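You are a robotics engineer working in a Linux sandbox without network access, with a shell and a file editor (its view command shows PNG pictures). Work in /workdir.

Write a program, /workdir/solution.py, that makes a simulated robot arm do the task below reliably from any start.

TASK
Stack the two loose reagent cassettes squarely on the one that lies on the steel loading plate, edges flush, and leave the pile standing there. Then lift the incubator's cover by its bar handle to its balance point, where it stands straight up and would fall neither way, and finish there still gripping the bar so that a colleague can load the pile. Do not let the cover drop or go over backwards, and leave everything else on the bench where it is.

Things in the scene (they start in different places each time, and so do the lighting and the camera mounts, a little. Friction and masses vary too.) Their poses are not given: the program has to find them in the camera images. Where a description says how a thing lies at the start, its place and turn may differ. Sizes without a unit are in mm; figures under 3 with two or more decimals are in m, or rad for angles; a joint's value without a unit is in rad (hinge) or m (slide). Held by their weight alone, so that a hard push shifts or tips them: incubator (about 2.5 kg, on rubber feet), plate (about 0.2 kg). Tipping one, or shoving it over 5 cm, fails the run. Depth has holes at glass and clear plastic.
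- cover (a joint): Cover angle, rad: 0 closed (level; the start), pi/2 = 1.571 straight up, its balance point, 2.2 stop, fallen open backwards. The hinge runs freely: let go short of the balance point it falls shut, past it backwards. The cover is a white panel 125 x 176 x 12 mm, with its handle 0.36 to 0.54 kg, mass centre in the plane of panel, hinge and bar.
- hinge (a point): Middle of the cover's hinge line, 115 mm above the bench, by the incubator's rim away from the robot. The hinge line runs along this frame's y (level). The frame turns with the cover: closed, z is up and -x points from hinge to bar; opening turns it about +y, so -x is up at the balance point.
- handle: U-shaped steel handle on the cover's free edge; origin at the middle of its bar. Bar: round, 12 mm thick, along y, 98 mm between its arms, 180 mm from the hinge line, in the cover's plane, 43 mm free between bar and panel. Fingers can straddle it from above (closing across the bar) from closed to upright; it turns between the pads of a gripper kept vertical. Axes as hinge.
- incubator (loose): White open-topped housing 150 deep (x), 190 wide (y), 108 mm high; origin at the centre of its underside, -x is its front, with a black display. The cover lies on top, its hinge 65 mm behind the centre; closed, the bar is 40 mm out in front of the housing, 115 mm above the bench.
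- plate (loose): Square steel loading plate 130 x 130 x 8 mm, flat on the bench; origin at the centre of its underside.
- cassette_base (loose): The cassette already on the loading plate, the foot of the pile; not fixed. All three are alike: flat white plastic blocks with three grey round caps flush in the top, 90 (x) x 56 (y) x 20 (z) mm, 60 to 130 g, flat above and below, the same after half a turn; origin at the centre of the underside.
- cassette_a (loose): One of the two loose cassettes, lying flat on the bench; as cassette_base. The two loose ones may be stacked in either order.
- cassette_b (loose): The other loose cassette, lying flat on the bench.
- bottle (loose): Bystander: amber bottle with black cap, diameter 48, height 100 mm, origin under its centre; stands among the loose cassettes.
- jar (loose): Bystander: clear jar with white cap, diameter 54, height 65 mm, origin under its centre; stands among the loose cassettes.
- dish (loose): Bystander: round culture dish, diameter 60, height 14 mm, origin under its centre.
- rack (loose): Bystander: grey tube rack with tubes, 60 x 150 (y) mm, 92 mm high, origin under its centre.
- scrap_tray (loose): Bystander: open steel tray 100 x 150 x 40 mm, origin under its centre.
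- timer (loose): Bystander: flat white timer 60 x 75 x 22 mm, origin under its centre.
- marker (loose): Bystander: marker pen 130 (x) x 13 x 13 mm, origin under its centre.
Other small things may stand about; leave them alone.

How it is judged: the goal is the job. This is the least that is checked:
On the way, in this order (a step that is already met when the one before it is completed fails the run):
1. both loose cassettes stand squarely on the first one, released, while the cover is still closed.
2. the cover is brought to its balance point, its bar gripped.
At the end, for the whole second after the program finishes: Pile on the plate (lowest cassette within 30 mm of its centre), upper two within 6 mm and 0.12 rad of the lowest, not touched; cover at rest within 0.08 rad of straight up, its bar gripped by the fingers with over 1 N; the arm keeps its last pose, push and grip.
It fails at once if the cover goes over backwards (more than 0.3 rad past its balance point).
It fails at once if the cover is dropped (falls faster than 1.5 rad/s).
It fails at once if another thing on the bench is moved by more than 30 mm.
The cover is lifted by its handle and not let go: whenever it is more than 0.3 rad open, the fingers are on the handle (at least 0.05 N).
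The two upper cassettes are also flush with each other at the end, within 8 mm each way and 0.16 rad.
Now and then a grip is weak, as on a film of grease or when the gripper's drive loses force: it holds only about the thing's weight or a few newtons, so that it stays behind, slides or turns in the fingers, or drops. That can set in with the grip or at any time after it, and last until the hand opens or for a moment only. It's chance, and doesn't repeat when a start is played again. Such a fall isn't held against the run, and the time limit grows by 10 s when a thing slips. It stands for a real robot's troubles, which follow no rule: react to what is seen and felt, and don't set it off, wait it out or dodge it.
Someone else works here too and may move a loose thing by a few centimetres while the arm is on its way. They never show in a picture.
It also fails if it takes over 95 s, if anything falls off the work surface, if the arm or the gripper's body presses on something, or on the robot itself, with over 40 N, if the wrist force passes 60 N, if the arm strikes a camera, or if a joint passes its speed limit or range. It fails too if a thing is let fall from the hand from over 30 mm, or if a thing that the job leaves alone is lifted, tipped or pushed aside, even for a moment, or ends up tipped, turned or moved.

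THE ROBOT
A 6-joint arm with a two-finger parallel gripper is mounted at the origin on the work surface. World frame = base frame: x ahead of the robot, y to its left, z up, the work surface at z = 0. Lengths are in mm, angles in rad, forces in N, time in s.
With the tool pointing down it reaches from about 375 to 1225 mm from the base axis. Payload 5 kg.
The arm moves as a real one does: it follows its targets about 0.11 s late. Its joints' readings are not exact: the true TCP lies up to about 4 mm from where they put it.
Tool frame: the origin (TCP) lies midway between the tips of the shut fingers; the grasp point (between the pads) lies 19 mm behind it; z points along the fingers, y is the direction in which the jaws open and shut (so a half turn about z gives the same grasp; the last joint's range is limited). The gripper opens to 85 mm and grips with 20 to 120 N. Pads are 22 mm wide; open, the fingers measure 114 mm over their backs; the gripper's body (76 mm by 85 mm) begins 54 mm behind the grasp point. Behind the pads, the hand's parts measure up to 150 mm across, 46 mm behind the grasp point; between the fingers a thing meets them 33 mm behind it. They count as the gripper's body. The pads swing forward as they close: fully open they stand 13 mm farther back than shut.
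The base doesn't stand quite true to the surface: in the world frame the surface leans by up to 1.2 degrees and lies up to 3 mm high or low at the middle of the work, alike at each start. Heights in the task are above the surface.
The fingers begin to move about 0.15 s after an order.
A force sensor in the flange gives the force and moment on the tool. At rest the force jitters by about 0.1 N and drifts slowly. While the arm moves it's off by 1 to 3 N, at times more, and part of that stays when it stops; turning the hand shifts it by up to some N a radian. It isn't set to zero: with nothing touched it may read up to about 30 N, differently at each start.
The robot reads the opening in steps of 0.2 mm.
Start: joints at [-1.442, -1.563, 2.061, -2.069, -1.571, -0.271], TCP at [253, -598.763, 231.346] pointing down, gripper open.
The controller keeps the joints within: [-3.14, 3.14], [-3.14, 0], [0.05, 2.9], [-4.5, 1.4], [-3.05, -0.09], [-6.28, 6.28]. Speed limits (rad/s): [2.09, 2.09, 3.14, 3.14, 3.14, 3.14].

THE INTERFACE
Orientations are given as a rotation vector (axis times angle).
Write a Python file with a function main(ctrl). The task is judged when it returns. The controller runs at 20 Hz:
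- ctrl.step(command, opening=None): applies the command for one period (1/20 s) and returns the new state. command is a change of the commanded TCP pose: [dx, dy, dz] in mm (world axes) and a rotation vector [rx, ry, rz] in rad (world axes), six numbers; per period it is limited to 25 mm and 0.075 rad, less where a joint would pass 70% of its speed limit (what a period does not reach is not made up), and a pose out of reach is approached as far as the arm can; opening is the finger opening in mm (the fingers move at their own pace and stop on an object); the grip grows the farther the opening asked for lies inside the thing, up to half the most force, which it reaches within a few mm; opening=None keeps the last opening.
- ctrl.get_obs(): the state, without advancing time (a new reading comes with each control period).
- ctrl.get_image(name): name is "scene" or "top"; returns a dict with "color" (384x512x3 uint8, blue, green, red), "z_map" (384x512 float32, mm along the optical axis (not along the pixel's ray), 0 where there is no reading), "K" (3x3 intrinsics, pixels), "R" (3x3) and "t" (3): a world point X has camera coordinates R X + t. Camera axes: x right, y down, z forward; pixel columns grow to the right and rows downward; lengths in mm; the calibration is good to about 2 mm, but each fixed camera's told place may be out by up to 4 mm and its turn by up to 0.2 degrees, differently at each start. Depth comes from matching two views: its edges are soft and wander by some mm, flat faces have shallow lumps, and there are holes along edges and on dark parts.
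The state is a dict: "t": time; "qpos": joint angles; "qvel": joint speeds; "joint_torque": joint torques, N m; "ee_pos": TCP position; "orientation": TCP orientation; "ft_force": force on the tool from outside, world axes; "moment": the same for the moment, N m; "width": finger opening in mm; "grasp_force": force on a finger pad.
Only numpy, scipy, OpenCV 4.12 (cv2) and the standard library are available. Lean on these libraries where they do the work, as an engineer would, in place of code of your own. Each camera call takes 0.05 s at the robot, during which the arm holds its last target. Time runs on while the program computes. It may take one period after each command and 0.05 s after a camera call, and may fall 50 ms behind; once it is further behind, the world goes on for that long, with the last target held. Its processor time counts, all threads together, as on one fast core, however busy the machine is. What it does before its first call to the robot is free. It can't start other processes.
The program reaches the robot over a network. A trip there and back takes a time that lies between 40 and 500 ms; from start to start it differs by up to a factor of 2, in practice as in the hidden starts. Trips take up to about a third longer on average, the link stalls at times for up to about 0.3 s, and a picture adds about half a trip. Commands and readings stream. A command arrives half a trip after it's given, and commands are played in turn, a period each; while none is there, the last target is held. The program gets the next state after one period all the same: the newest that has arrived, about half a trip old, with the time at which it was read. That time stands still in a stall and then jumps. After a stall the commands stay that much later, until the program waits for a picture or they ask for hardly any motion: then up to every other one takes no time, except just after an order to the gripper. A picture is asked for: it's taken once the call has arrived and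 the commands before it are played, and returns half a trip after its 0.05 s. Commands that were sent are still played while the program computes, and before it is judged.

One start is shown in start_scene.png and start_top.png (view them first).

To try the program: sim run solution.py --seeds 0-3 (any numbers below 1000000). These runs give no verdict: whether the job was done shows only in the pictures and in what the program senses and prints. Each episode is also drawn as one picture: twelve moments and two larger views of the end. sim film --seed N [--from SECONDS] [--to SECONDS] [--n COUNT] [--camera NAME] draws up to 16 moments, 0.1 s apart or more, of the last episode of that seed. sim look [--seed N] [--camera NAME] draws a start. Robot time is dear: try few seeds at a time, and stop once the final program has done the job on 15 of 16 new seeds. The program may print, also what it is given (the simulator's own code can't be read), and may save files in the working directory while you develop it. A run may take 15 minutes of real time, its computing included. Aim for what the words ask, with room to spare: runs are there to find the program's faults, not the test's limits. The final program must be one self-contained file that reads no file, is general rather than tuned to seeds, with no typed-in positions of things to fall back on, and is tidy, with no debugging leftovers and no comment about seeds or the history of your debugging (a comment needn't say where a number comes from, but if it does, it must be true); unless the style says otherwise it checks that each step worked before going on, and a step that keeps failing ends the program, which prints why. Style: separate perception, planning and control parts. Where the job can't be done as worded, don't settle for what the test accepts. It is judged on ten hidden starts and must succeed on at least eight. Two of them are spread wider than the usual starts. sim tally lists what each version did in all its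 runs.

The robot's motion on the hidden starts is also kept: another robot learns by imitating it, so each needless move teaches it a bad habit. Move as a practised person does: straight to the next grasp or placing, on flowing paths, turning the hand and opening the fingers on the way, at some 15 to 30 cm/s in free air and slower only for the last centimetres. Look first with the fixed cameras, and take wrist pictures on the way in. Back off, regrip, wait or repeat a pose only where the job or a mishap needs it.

View /workdir/start_scene.png

View /workdir/start_top.png

```bash
cd /workdir; ls -la; sim --help; sim run --help; sim look --help; sim film --help; nproc; python3 -V
```

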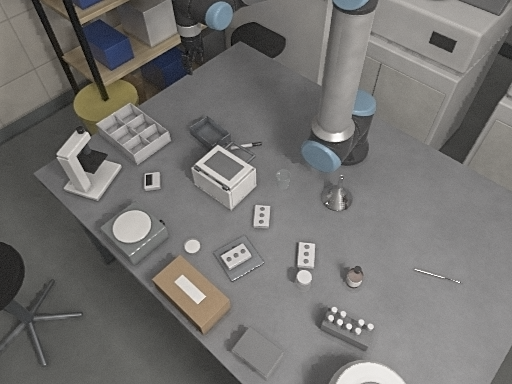

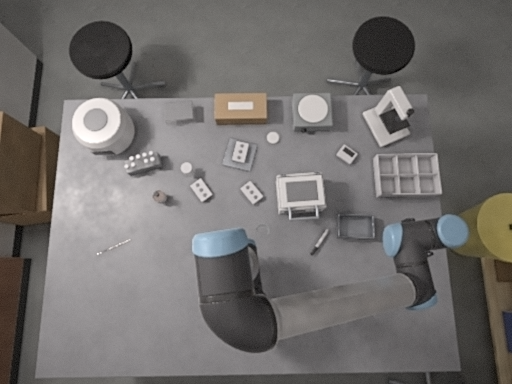

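```text
total 544
drwxr-xr-x  3 agent agent   4096 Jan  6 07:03 .
drwxr-xr-x 23 root  root    4096 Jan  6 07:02 ..
drwxr-xr-x  2 agent agent   4096 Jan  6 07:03 pics
-rw-r--r--  1 agent agent 283354 Jan  1  1970 start_scene.png
-rw-r--r--  1 agent agent 255582 Jan  1  1970 start_top.png
usage: sim [-h] {run,look,film,tally} ...

positional arguments:
  {run,look,film,tally}

options:
  -h, --help            show this help message and exit
usage: sim run [-h] [--seeds SEEDS] [--film] program

positional arguments:
  program

options:
  -h, --help     show this help message and exit
  --seeds SEEDS
  --film
usage: sim look [-h] [--seed SEED] [--camera CAMERA]

options:
  -h, --help       show this help message and exit
  --seed SEED
  --camera CAMERA
usage: sim film [-h] [--seed SEED] [--from START] [--to STOP] [--n N]
                [--camera CAMERA]

options:
  -h, --help       show this help message and exit
  --seed SEED
  --from START
  --to STOP
  --n N
  --camera CAMERA
4
Python 3.13.15
```

```bash
cd /workdir; mkdir -p data; cat > grab.py <<'E'
import numpy as np, pickle, time, os
def main(ctrl):
    o=ctrl.get_obs(); print(o)
    out=[]
    for i in range(3):
        for n in ("top","scene"):
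            im=ctrl.get_image(n); out.append((n,im)); print(n, ctrl.get_obs()['t'], list(im.keys()))
    k=len(os.listdir('data'))
    pickle.dump((o,out),open(f'data/g_{k}_{int(time.time()*1000)%100000}.pkl','wb'))
    for n,im in out[:2]: print(n,im['K'],im['R'],im['t'], -im['R'].T@im['t'])
E
sim run grab.py --seeds 0-2; ls data pics; python3 -c "import matplotlib" ; pip list 2>/dev/null
```

```text
seed 0: ran (2.66 s)
  peaks (forces smoothed over 0.04 s; joint_speed as a share of its limit): {'wrist_N': 0.03, 'joint_speed': 0.0}
  printed:
    {'t': 0.0, 'qpos': array([-1.44200203, -1.56330091,  2.06120367, -2.06879926, -1.57079953,
           -0.27100513]), 'qvel': array([ 0.0020596 , -0.00093097, -0.00357412, -0.00160088, -0.00269564,
           -0.00022466]), 'joint_torque': array([-1.19682027e-01, -4.31732362e+01, -4.10463354e+01, -4.10118481e+00,
           -2.94042998e-02,  9.02236618e-03]), 'ee_pos': array([ 252.99849518, -598.7608578 ,  231.34435242]), 'orientation': array([ 2.61825390e+00, -1.73604785e+00,  9.92739828e-05]), 'ft_force': array([  6.55478923,  12.33183172, -20.63881891]), 'moment': array([ 0.39374075, -0.02494546,  0.11075178]), 'grasp_force': 0.0, 'width': 85.47}
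    top 0.1667 ['color', 'z_map', 'K', 'R', 't']
    scene 0.4167 ['color', 'z_map', 'K', 'R', 't']
    top 0.6417 ['color', 'z_map', 'K', 'R', 't']
    scene 0.8667 ['color', 'z_map', 'K', 'R', 't']
    top 1.0833 ['color', 'z_map', 'K', 'R', 't']
    scene 1.3 ['color', 'z_map', 'K', 'R', 't']
    top [[367.79836527   0.         259.9021893 ]
     [  0.         367.79836527 187.87508574]
     [  0.           0.           1.        ]] [[ 0.02071169 -0.99965044  0.01643219]
     [-0.97312618 -0.02392685 -0.22902608]
     [ 0.2293392  -0.01124708 -0.97328158]] [ -80.84942293  478.93765966 1501.08572672] [ 123.48350715  -52.4788565  1571.9968394 ]
    scene [[422.53529398   0.         258.2663353 ]
     [  0.         422.53529398 194.41716596]
     [  0.           0.           1.        ]] [[-0.67976821  0.73327223 -0.01506712]
     [ 0.60756142  0.55148479 -0.5716062 ]
     [-0.41083367 -0.39771393 -0.82038974]] [ 370.71880789 -194.24158245 1750.05361911] [1088.99749953  531.30416468 1330.28201042]
seed 1: ran (2.81 s)
  peaks (forces smoothed over 0.04 s; joint_speed as a share of its limit): {'wrist_N': 0.03, 'joint_speed': 0.0}
  printed:
    {'t': 0.0, 'qpos': array([-1.44199961, -1.5632987 ,  2.06120029, -2.06880166, -1.57079885,
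           -0.27099873]), 'qvel': array([-0.00053393,  0.00089729, -0.00302097, -0.00019606,  0.00452135,
            0.00304778]), 'joint_torque': array([-1.14760585e-01, -4.32029961e+01, -4.10351030e+01, -4.09781447e+00,
           -4.32572961e-03,  2.10785517e-02]), 'ee_pos': array([ 253.00048727, -598.76290511,  231.34535002]), 'orientation': array([ 2.61824858e+00, -1.73605182e+00,  1.03751864e-04]), 'ft_force': array([  1.76279407, -11.94628676,  -5.32712473]), 'moment': array([0.03219366, 0.00472899, 0.00889332]), 'grasp_force': 0.0, 'width': 85.47}
    top 0.1833 ['color', 'z_map', 'K', 'R', 't']
    scene 0.4417 ['color', 'z_map', 'K', 'R', 't']
    top 0.7 ['color', 'z_map', 'K', 'R', 't']
    scene 0.95 ['color', 'z_map', 'K', 'R', 't']
    top 1.2083 ['color', 'z_map', 'K', 'R', 't']
    scene 1.45 ['color', 'z_map', 'K', 'R', 't']
    top [[367.79836527   0.         259.9021893 ]
     [  0.         367.79836527 187.87508574]
     [  0.           0.           1.        ]] [[-0.08441737 -0.99637329  0.01067622]
     [-0.96846107  0.07952232 -0.23613421]
     [ 0.23442882 -0.03027333 -0.9716618 ]] [ -38.64554296  491.48464621 1480.75457871] [ 125.58983375  -32.76201594 1555.2615863 ]
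    scene [[422.53529398   0.         258.2663353 ]
     [  0.         422.53529398 194.41716596]
     [  0.           0.           1.        ]] [[-0.69834273  0.71500196 -0.03300957]
     [ 0.6043072   0.56425728 -0.56251802]
     [-0.3835756  -0.41277829 -0.8261258 ]] [ 398.45049142 -209.81447696 1739.42591528] [1072.248739    551.49372283 1332.11288523]
seed 2: ran (2.65 s)
  peaks (forces smoothed over 0.04 s; joint_speed as a share of its limit): {'wrist_N': 0.03, 'joint_speed': 0.0}
  printed:
    {'t': 0.0, 'qpos': array([-1.44199636, -1.56329861,  2.06120185, -2.06879948, -1.57080148,
           -0.27099679]), 'qvel': array([-0.00100163, -0.00144431,  0.00256666,  0.0013132 ,  0.00270408,
           -0.00298239]), 'joint_torque': array([-1.19600498e-01, -4.32230010e+01, -4.10472223e+01, -4.10163724e+00,
           -2.73450128e-02, -1.64033623e-02]), 'ee_pos': array([ 253.00148659, -598.76068856,  231.34406936]), 'orientation': array([ 2.61825069e+00, -1.73605074e+00,  9.66993003e-05]), 'ft_force': array([ -0.49246701,  -4.39607182, -17.76223846]), 'moment': array([ 0.11707122, -0.26308862,  0.0627002 ]), 'grasp_force': 0.0, 'width': 85.47}
    top 0.2333 ['color', 'z_map', 'K', 'R', 't']
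    scene 0.4583 ['color', 'z_map', 'K', 'R', 't']
    top 0.675 ['color', 'z_map', 'K', 'R', 't']
    scene 0.8667 ['color', 'z_map', 'K', 'R', 't']
    top 1.0917 ['color', 'z_map', 'K', 'R', 't']
    scene 1.3 ['color', 'z_map', 'K', 'R', 't']
    top [[367.79836527   0.         259.9021893 ]
     [  0.         367.79836527 187.87508574]
     [  0.           0.           1.        ]] [[ 0.10685827 -0.99417514  0.01403907]
     [-0.96731772 -0.10721639 -0.22978484]
     [ 0.2299516   0.01097417 -0.97314019]] [ -94.94822935  468.42091155 1485.47953217] [ 121.66946229  -60.47466999 1554.5488456 ]
    scene [[422.53529398   0.         258.2663353 ]
     [  0.         422.53529398 194.41716596]
     [  0.           0.           1.        ]] [[-0.71339828  0.70070399 -0.00876394]
     [ 0.57928415  0.58264901 -0.57004386]
     [-0.3943257  -0.41174512 -0.82156752]] [ 379.89977276 -183.30798289 1737.18243565] [1062.22294191  555.88332159 1326.04849954]
3 run
data:
g_0_6883.pkl
g_1_6930.pkl
g_2_6934.pkl

pics:
Traceback (most recent call last):
  File "<string>", line 1, in <module>
    import matplotlib
ModuleNotFoundError: No module named 'matplotlib'
```

```bash
cd /workdir; ls -la pics; sim tally; cat > v.py <<'E'
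import pickle,glob,cv2,numpy as np
for i,f in enumerate(sorted(glob.glob('data/g_*'))):
    o,out=pickle.load(open(f,'rb'))
    tiles=[]
    for n,im in out[:2]:
        K,R,t=im['K'],im['R'],im['t']
        z=im['z_map']; v,u=np.mgrid[:384,:512]
        P=np.stack([(u-K[0,2])/K[0,0]*z,(v-K[1,2])/K[1,1]*z,z],-1)
        W=(P-t)@R
        h=cv2.applyColorMap(np.clip((W[...,2]+20)/100*255,0,255).astype(np.uint8),cv2.COLORMAP_TURBO); h[z==0]=0
        sl=(slice(100,260),slice(140,380)) if n=='top' else (slice(130,330),slice(130,370))
        a=cv2.resize(im['color'][sl],None,fx=4,fy=4,interpolation=cv2.INTER_CUBIC)
        b=cv2.resize(h[sl],None,fx=4,fy=4,interpolation=cv2.INTER_NEAREST)
        tiles.append(np.hstack([a,b]))
    cv2.imwrite(f'pics/v{i}.png',np.vstack(tiles))
    for j in (0,1):
        a,b=out[j][1],out[j+2][1]
        m=(a['z_map']>0)&(b['z_map']>0)
        print(np.std(a['color'].astype(float)-b['color']), np.median(np.abs(a['z_map']-b['z_map'])[m]))
E
python3 v.py
```

View /workdir/pics/v0.png

View /workdir/pics/v1.png

```text
total 8
drwxr-xr-x 2 agent agent 4096 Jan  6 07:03 .
drwxr-xr-x 4 agent agent 4096 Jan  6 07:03 ..
version 1, grab.py: 3 runs, on seeds 0-2; peak wrist force 0 N, highest fall 0 mm, largest shift of a thing to be left alone 0 mm
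The program as it stands hasn't run.
3.1403453019474945 4.501526
3.2446325468420096 4.541748
3.0365367372708802 4.3095703
3.1946699082069783 4.5195312
2.6751799078118528 4.311157
3.150372444970667 4.550049
```

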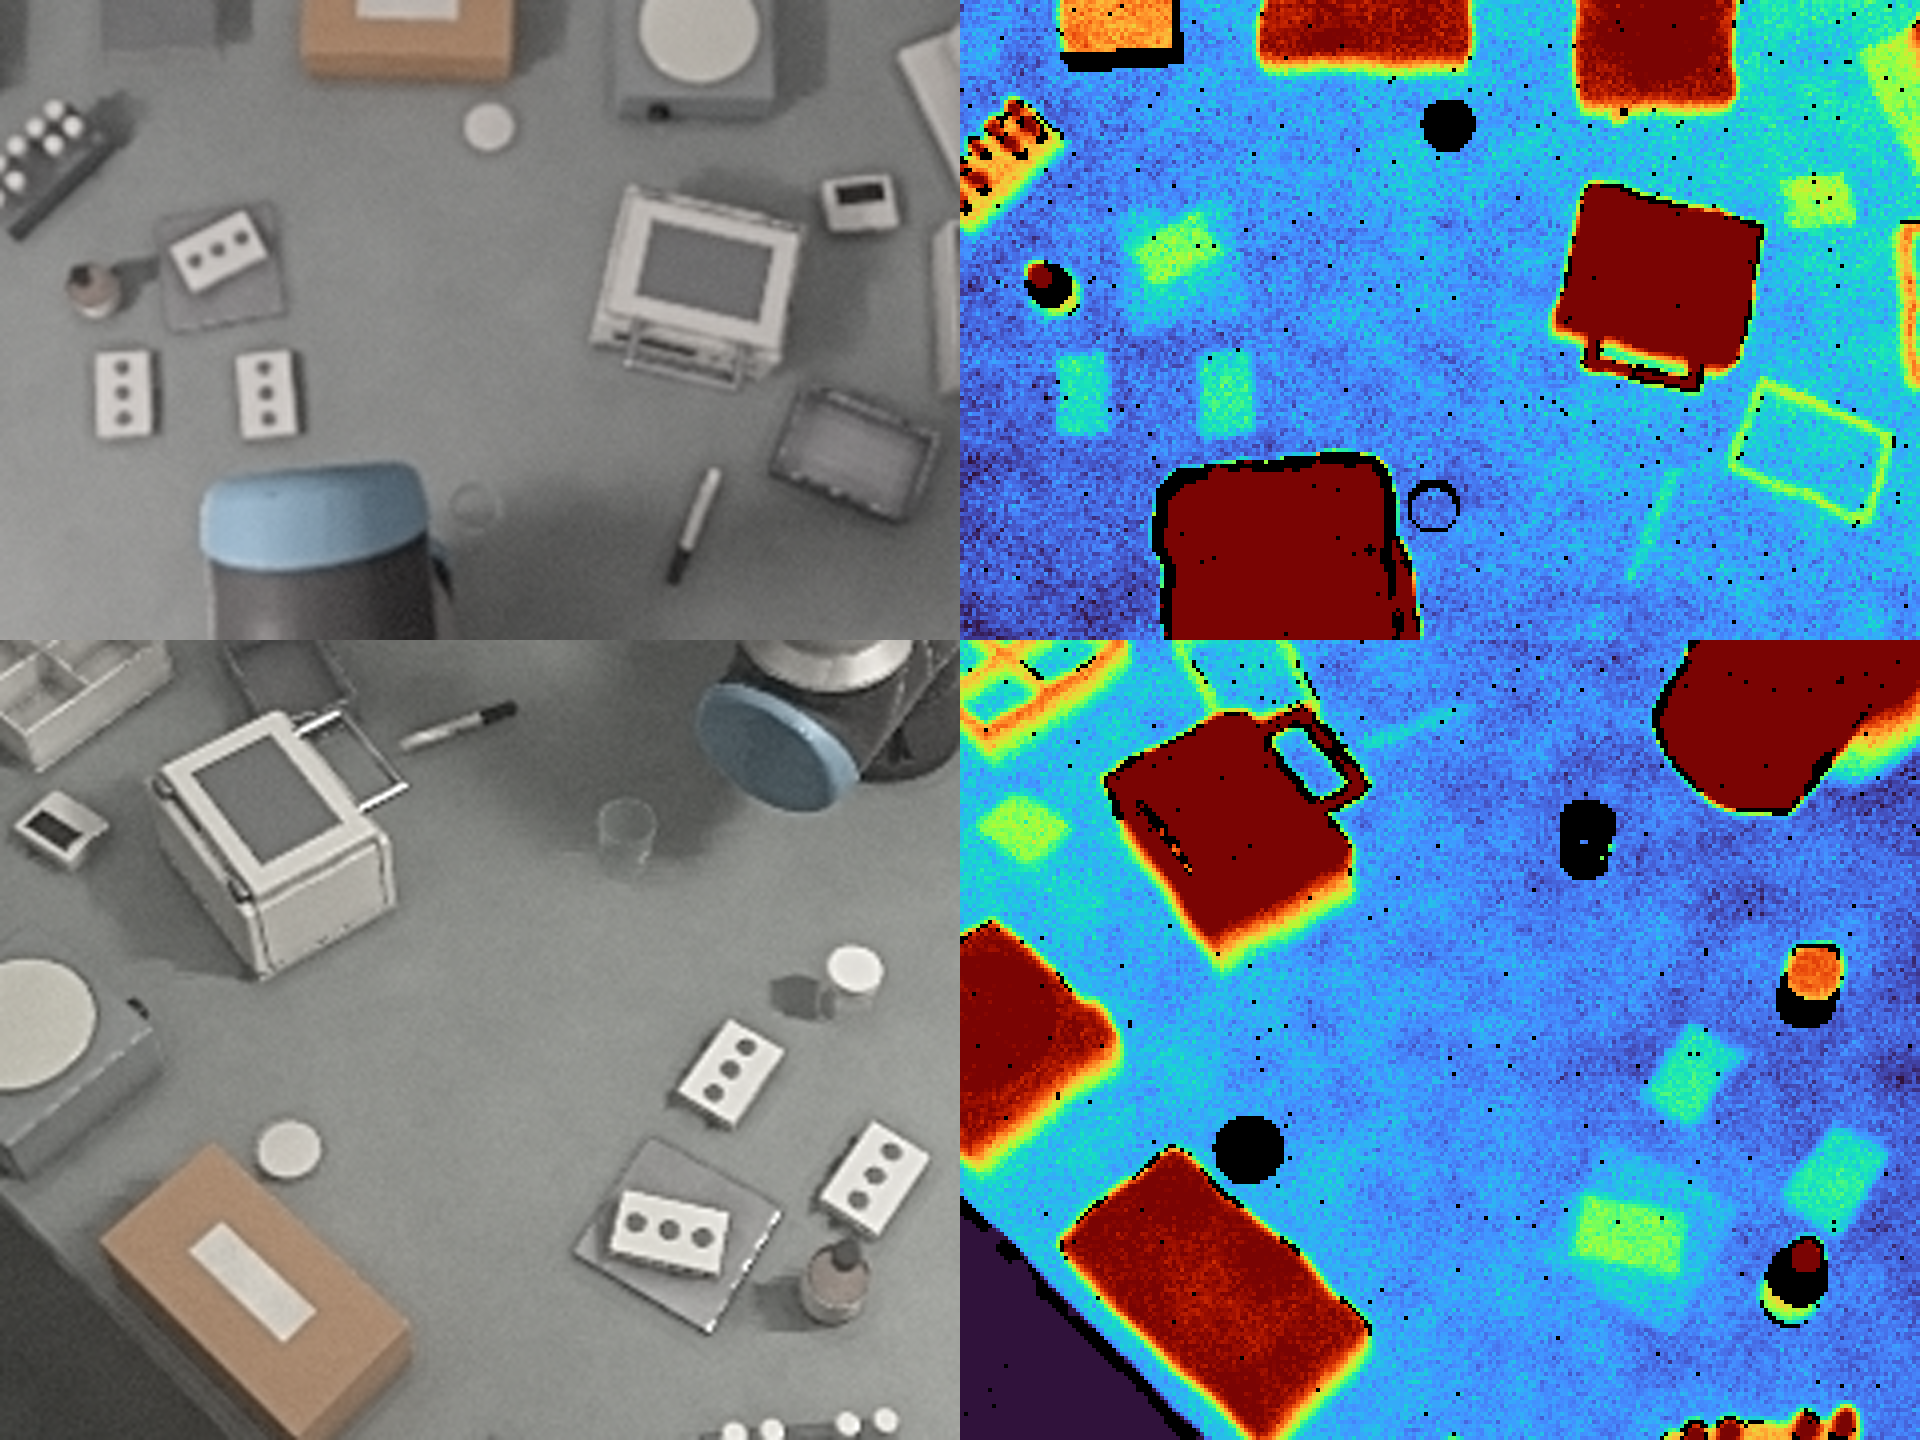

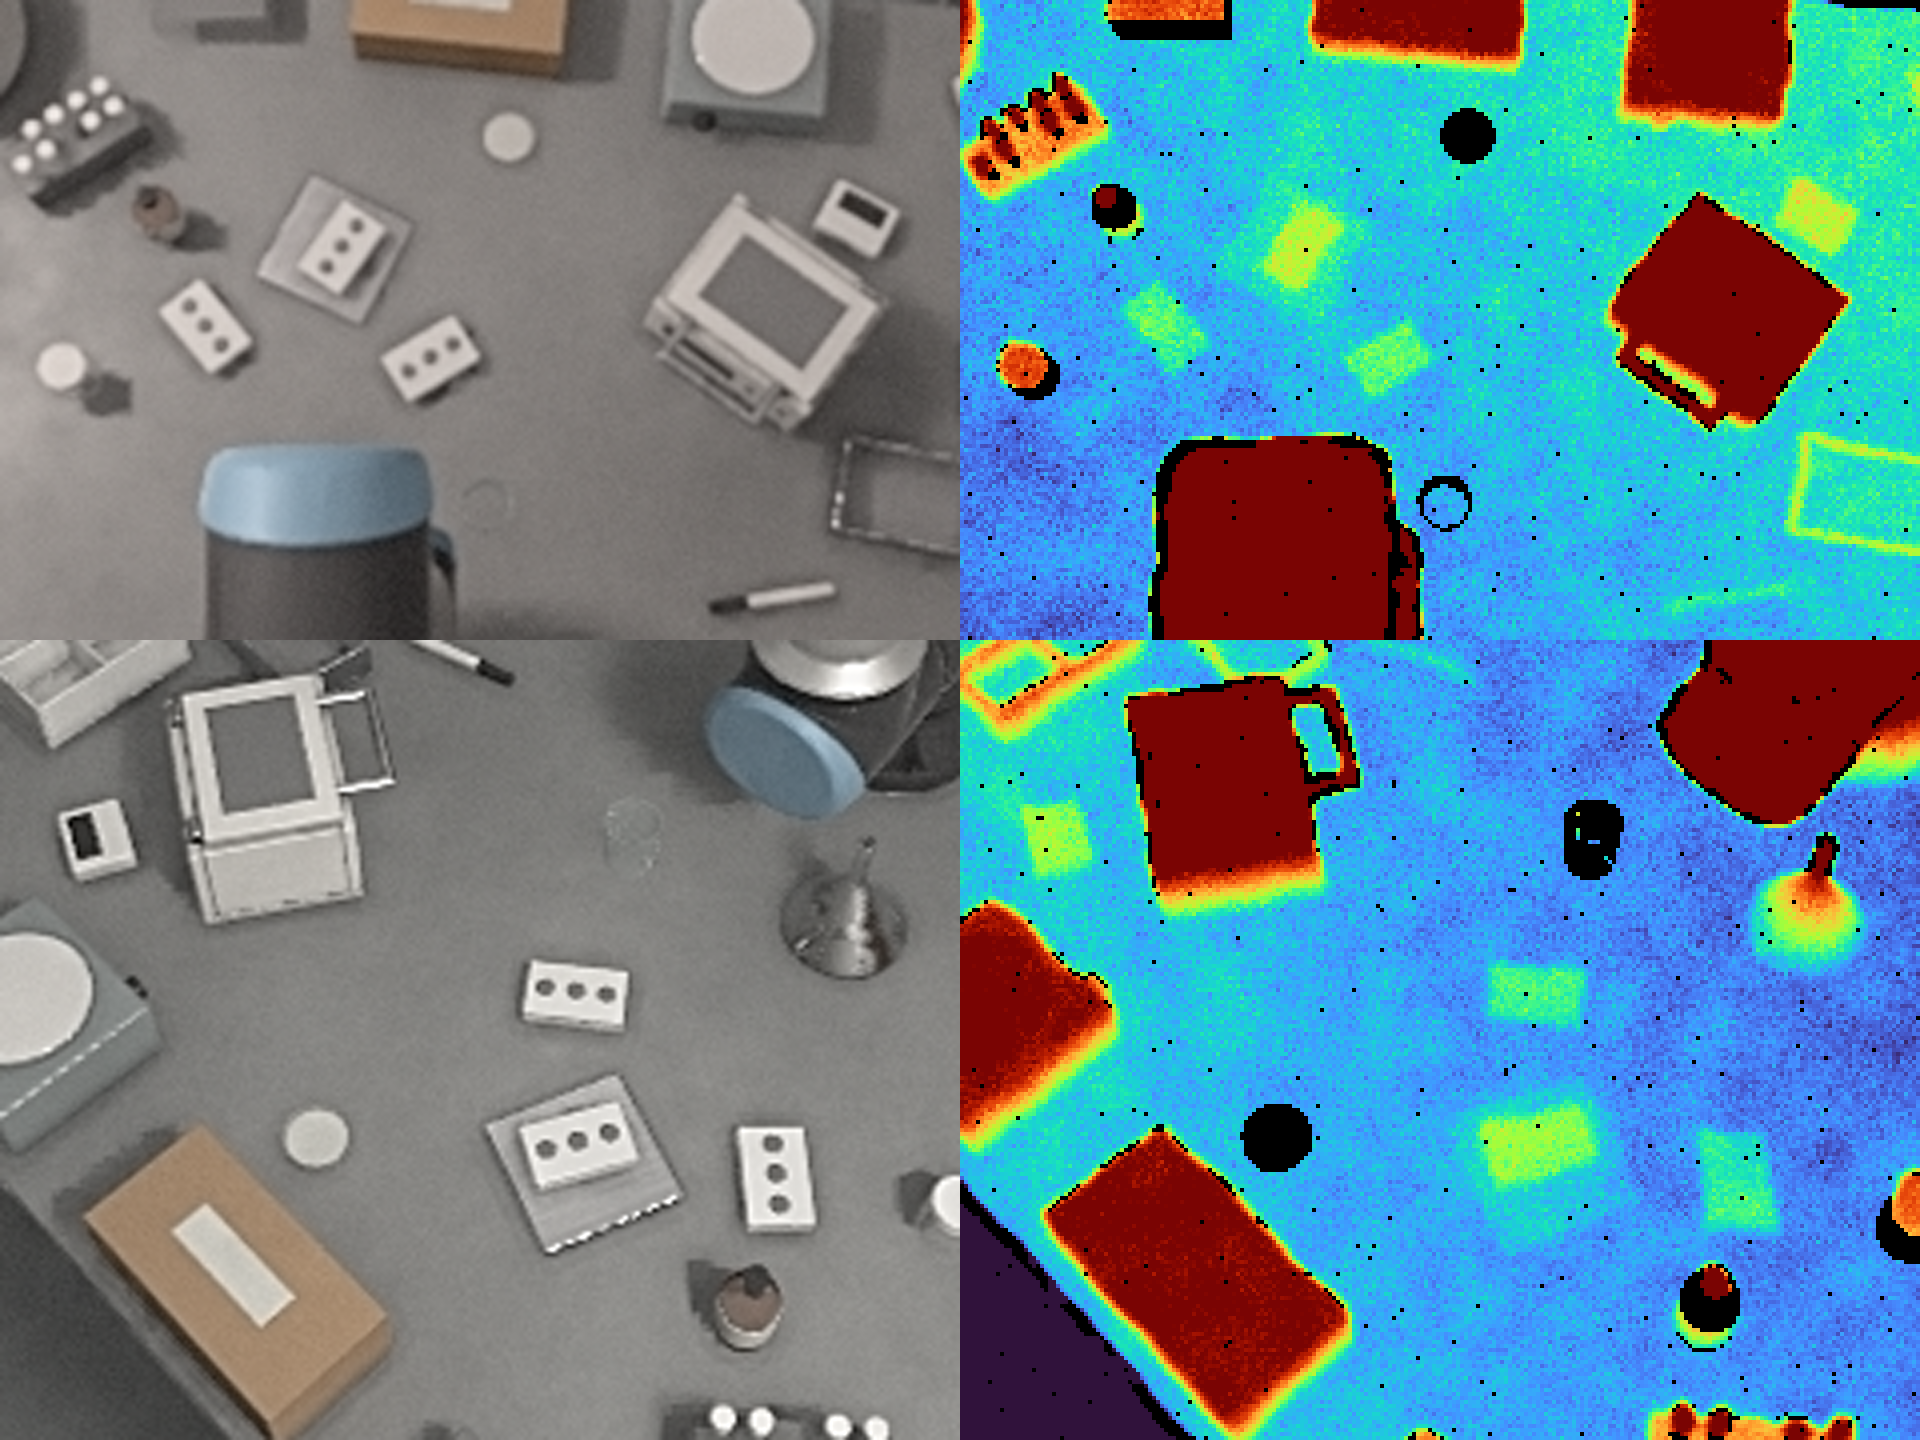

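```bash
cd /workdir; cat > grab.py <<'E'
import numpy as np, pickle, time, os
def main(ctrl):
    o=ctrl.get_obs()
    out=[(n,ctrl.get_image(n)) for n in ("top","scene")]
    pickle.dump((o,out),open(f'data/g_{int(time.time()*1000)}.pkl','wb'))
E
sim run grab.py --seeds 3-17 | grep seed; cat > v.py <<'E'
import pickle,glob,cv2,numpy as np
T=[]
for i,f in enumerate(sorted(glob.glob('data/g_*'))):
    o,out=pickle.load(open(f,'rb'))
    T.append(cv2.resize(out[0][1]['color'][90:270,110:400],None,fx=1.65,fy=1.65,interpolation=cv2.INTER_CUBIC))
while len(T)%4: T.append(T[0]*0)
cv2.imwrite('pics/all.png',np.vstack([np.hstack(T[i:i+4]) for i in range(0,len(T),4)]))
o,out=pickle.load(open(sorted(glob.glob('data/g_0*'))[0],'rb'))
a=np.mean([im['color'] for n,im in out if n=='scene'],0).astype(np.uint8)
cv2.imwrite('pics/z.png',np.hstack([cv2.resize(a[215:310,268:368],None,fx=10,fy=10,interpolation=cv2.INTER_NEAREST),cv2.resize(a[135:230,155:245],None,fx=10,fy=10,interpolation=cv2.INTER_NEAREST)]))
E
python3 v.py
```

View /workdir/pics/all.png

View /workdir/pics/z.png

```text
seed 3: ran (1.79 s)
seed 4: ran (1.83 s)
seed 5: ran (1.85 s)
seed 6: ran (1.63 s)
seed 7: ran (1.66 s)
seed 8: ran (1.64 s)
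seed 9: ran (1.65 s)
seed 10: ran (1.66 s)
seed 11: ran (1.69 s)
seed 12: ran (1.77 s)
seed 13: ran (1.75 s)
seed 14: ran (1.67 s)
seed 15: ran (1.77 s)
seed 16: ran (1.73 s)
seed 17: ran (1.63 s)
```

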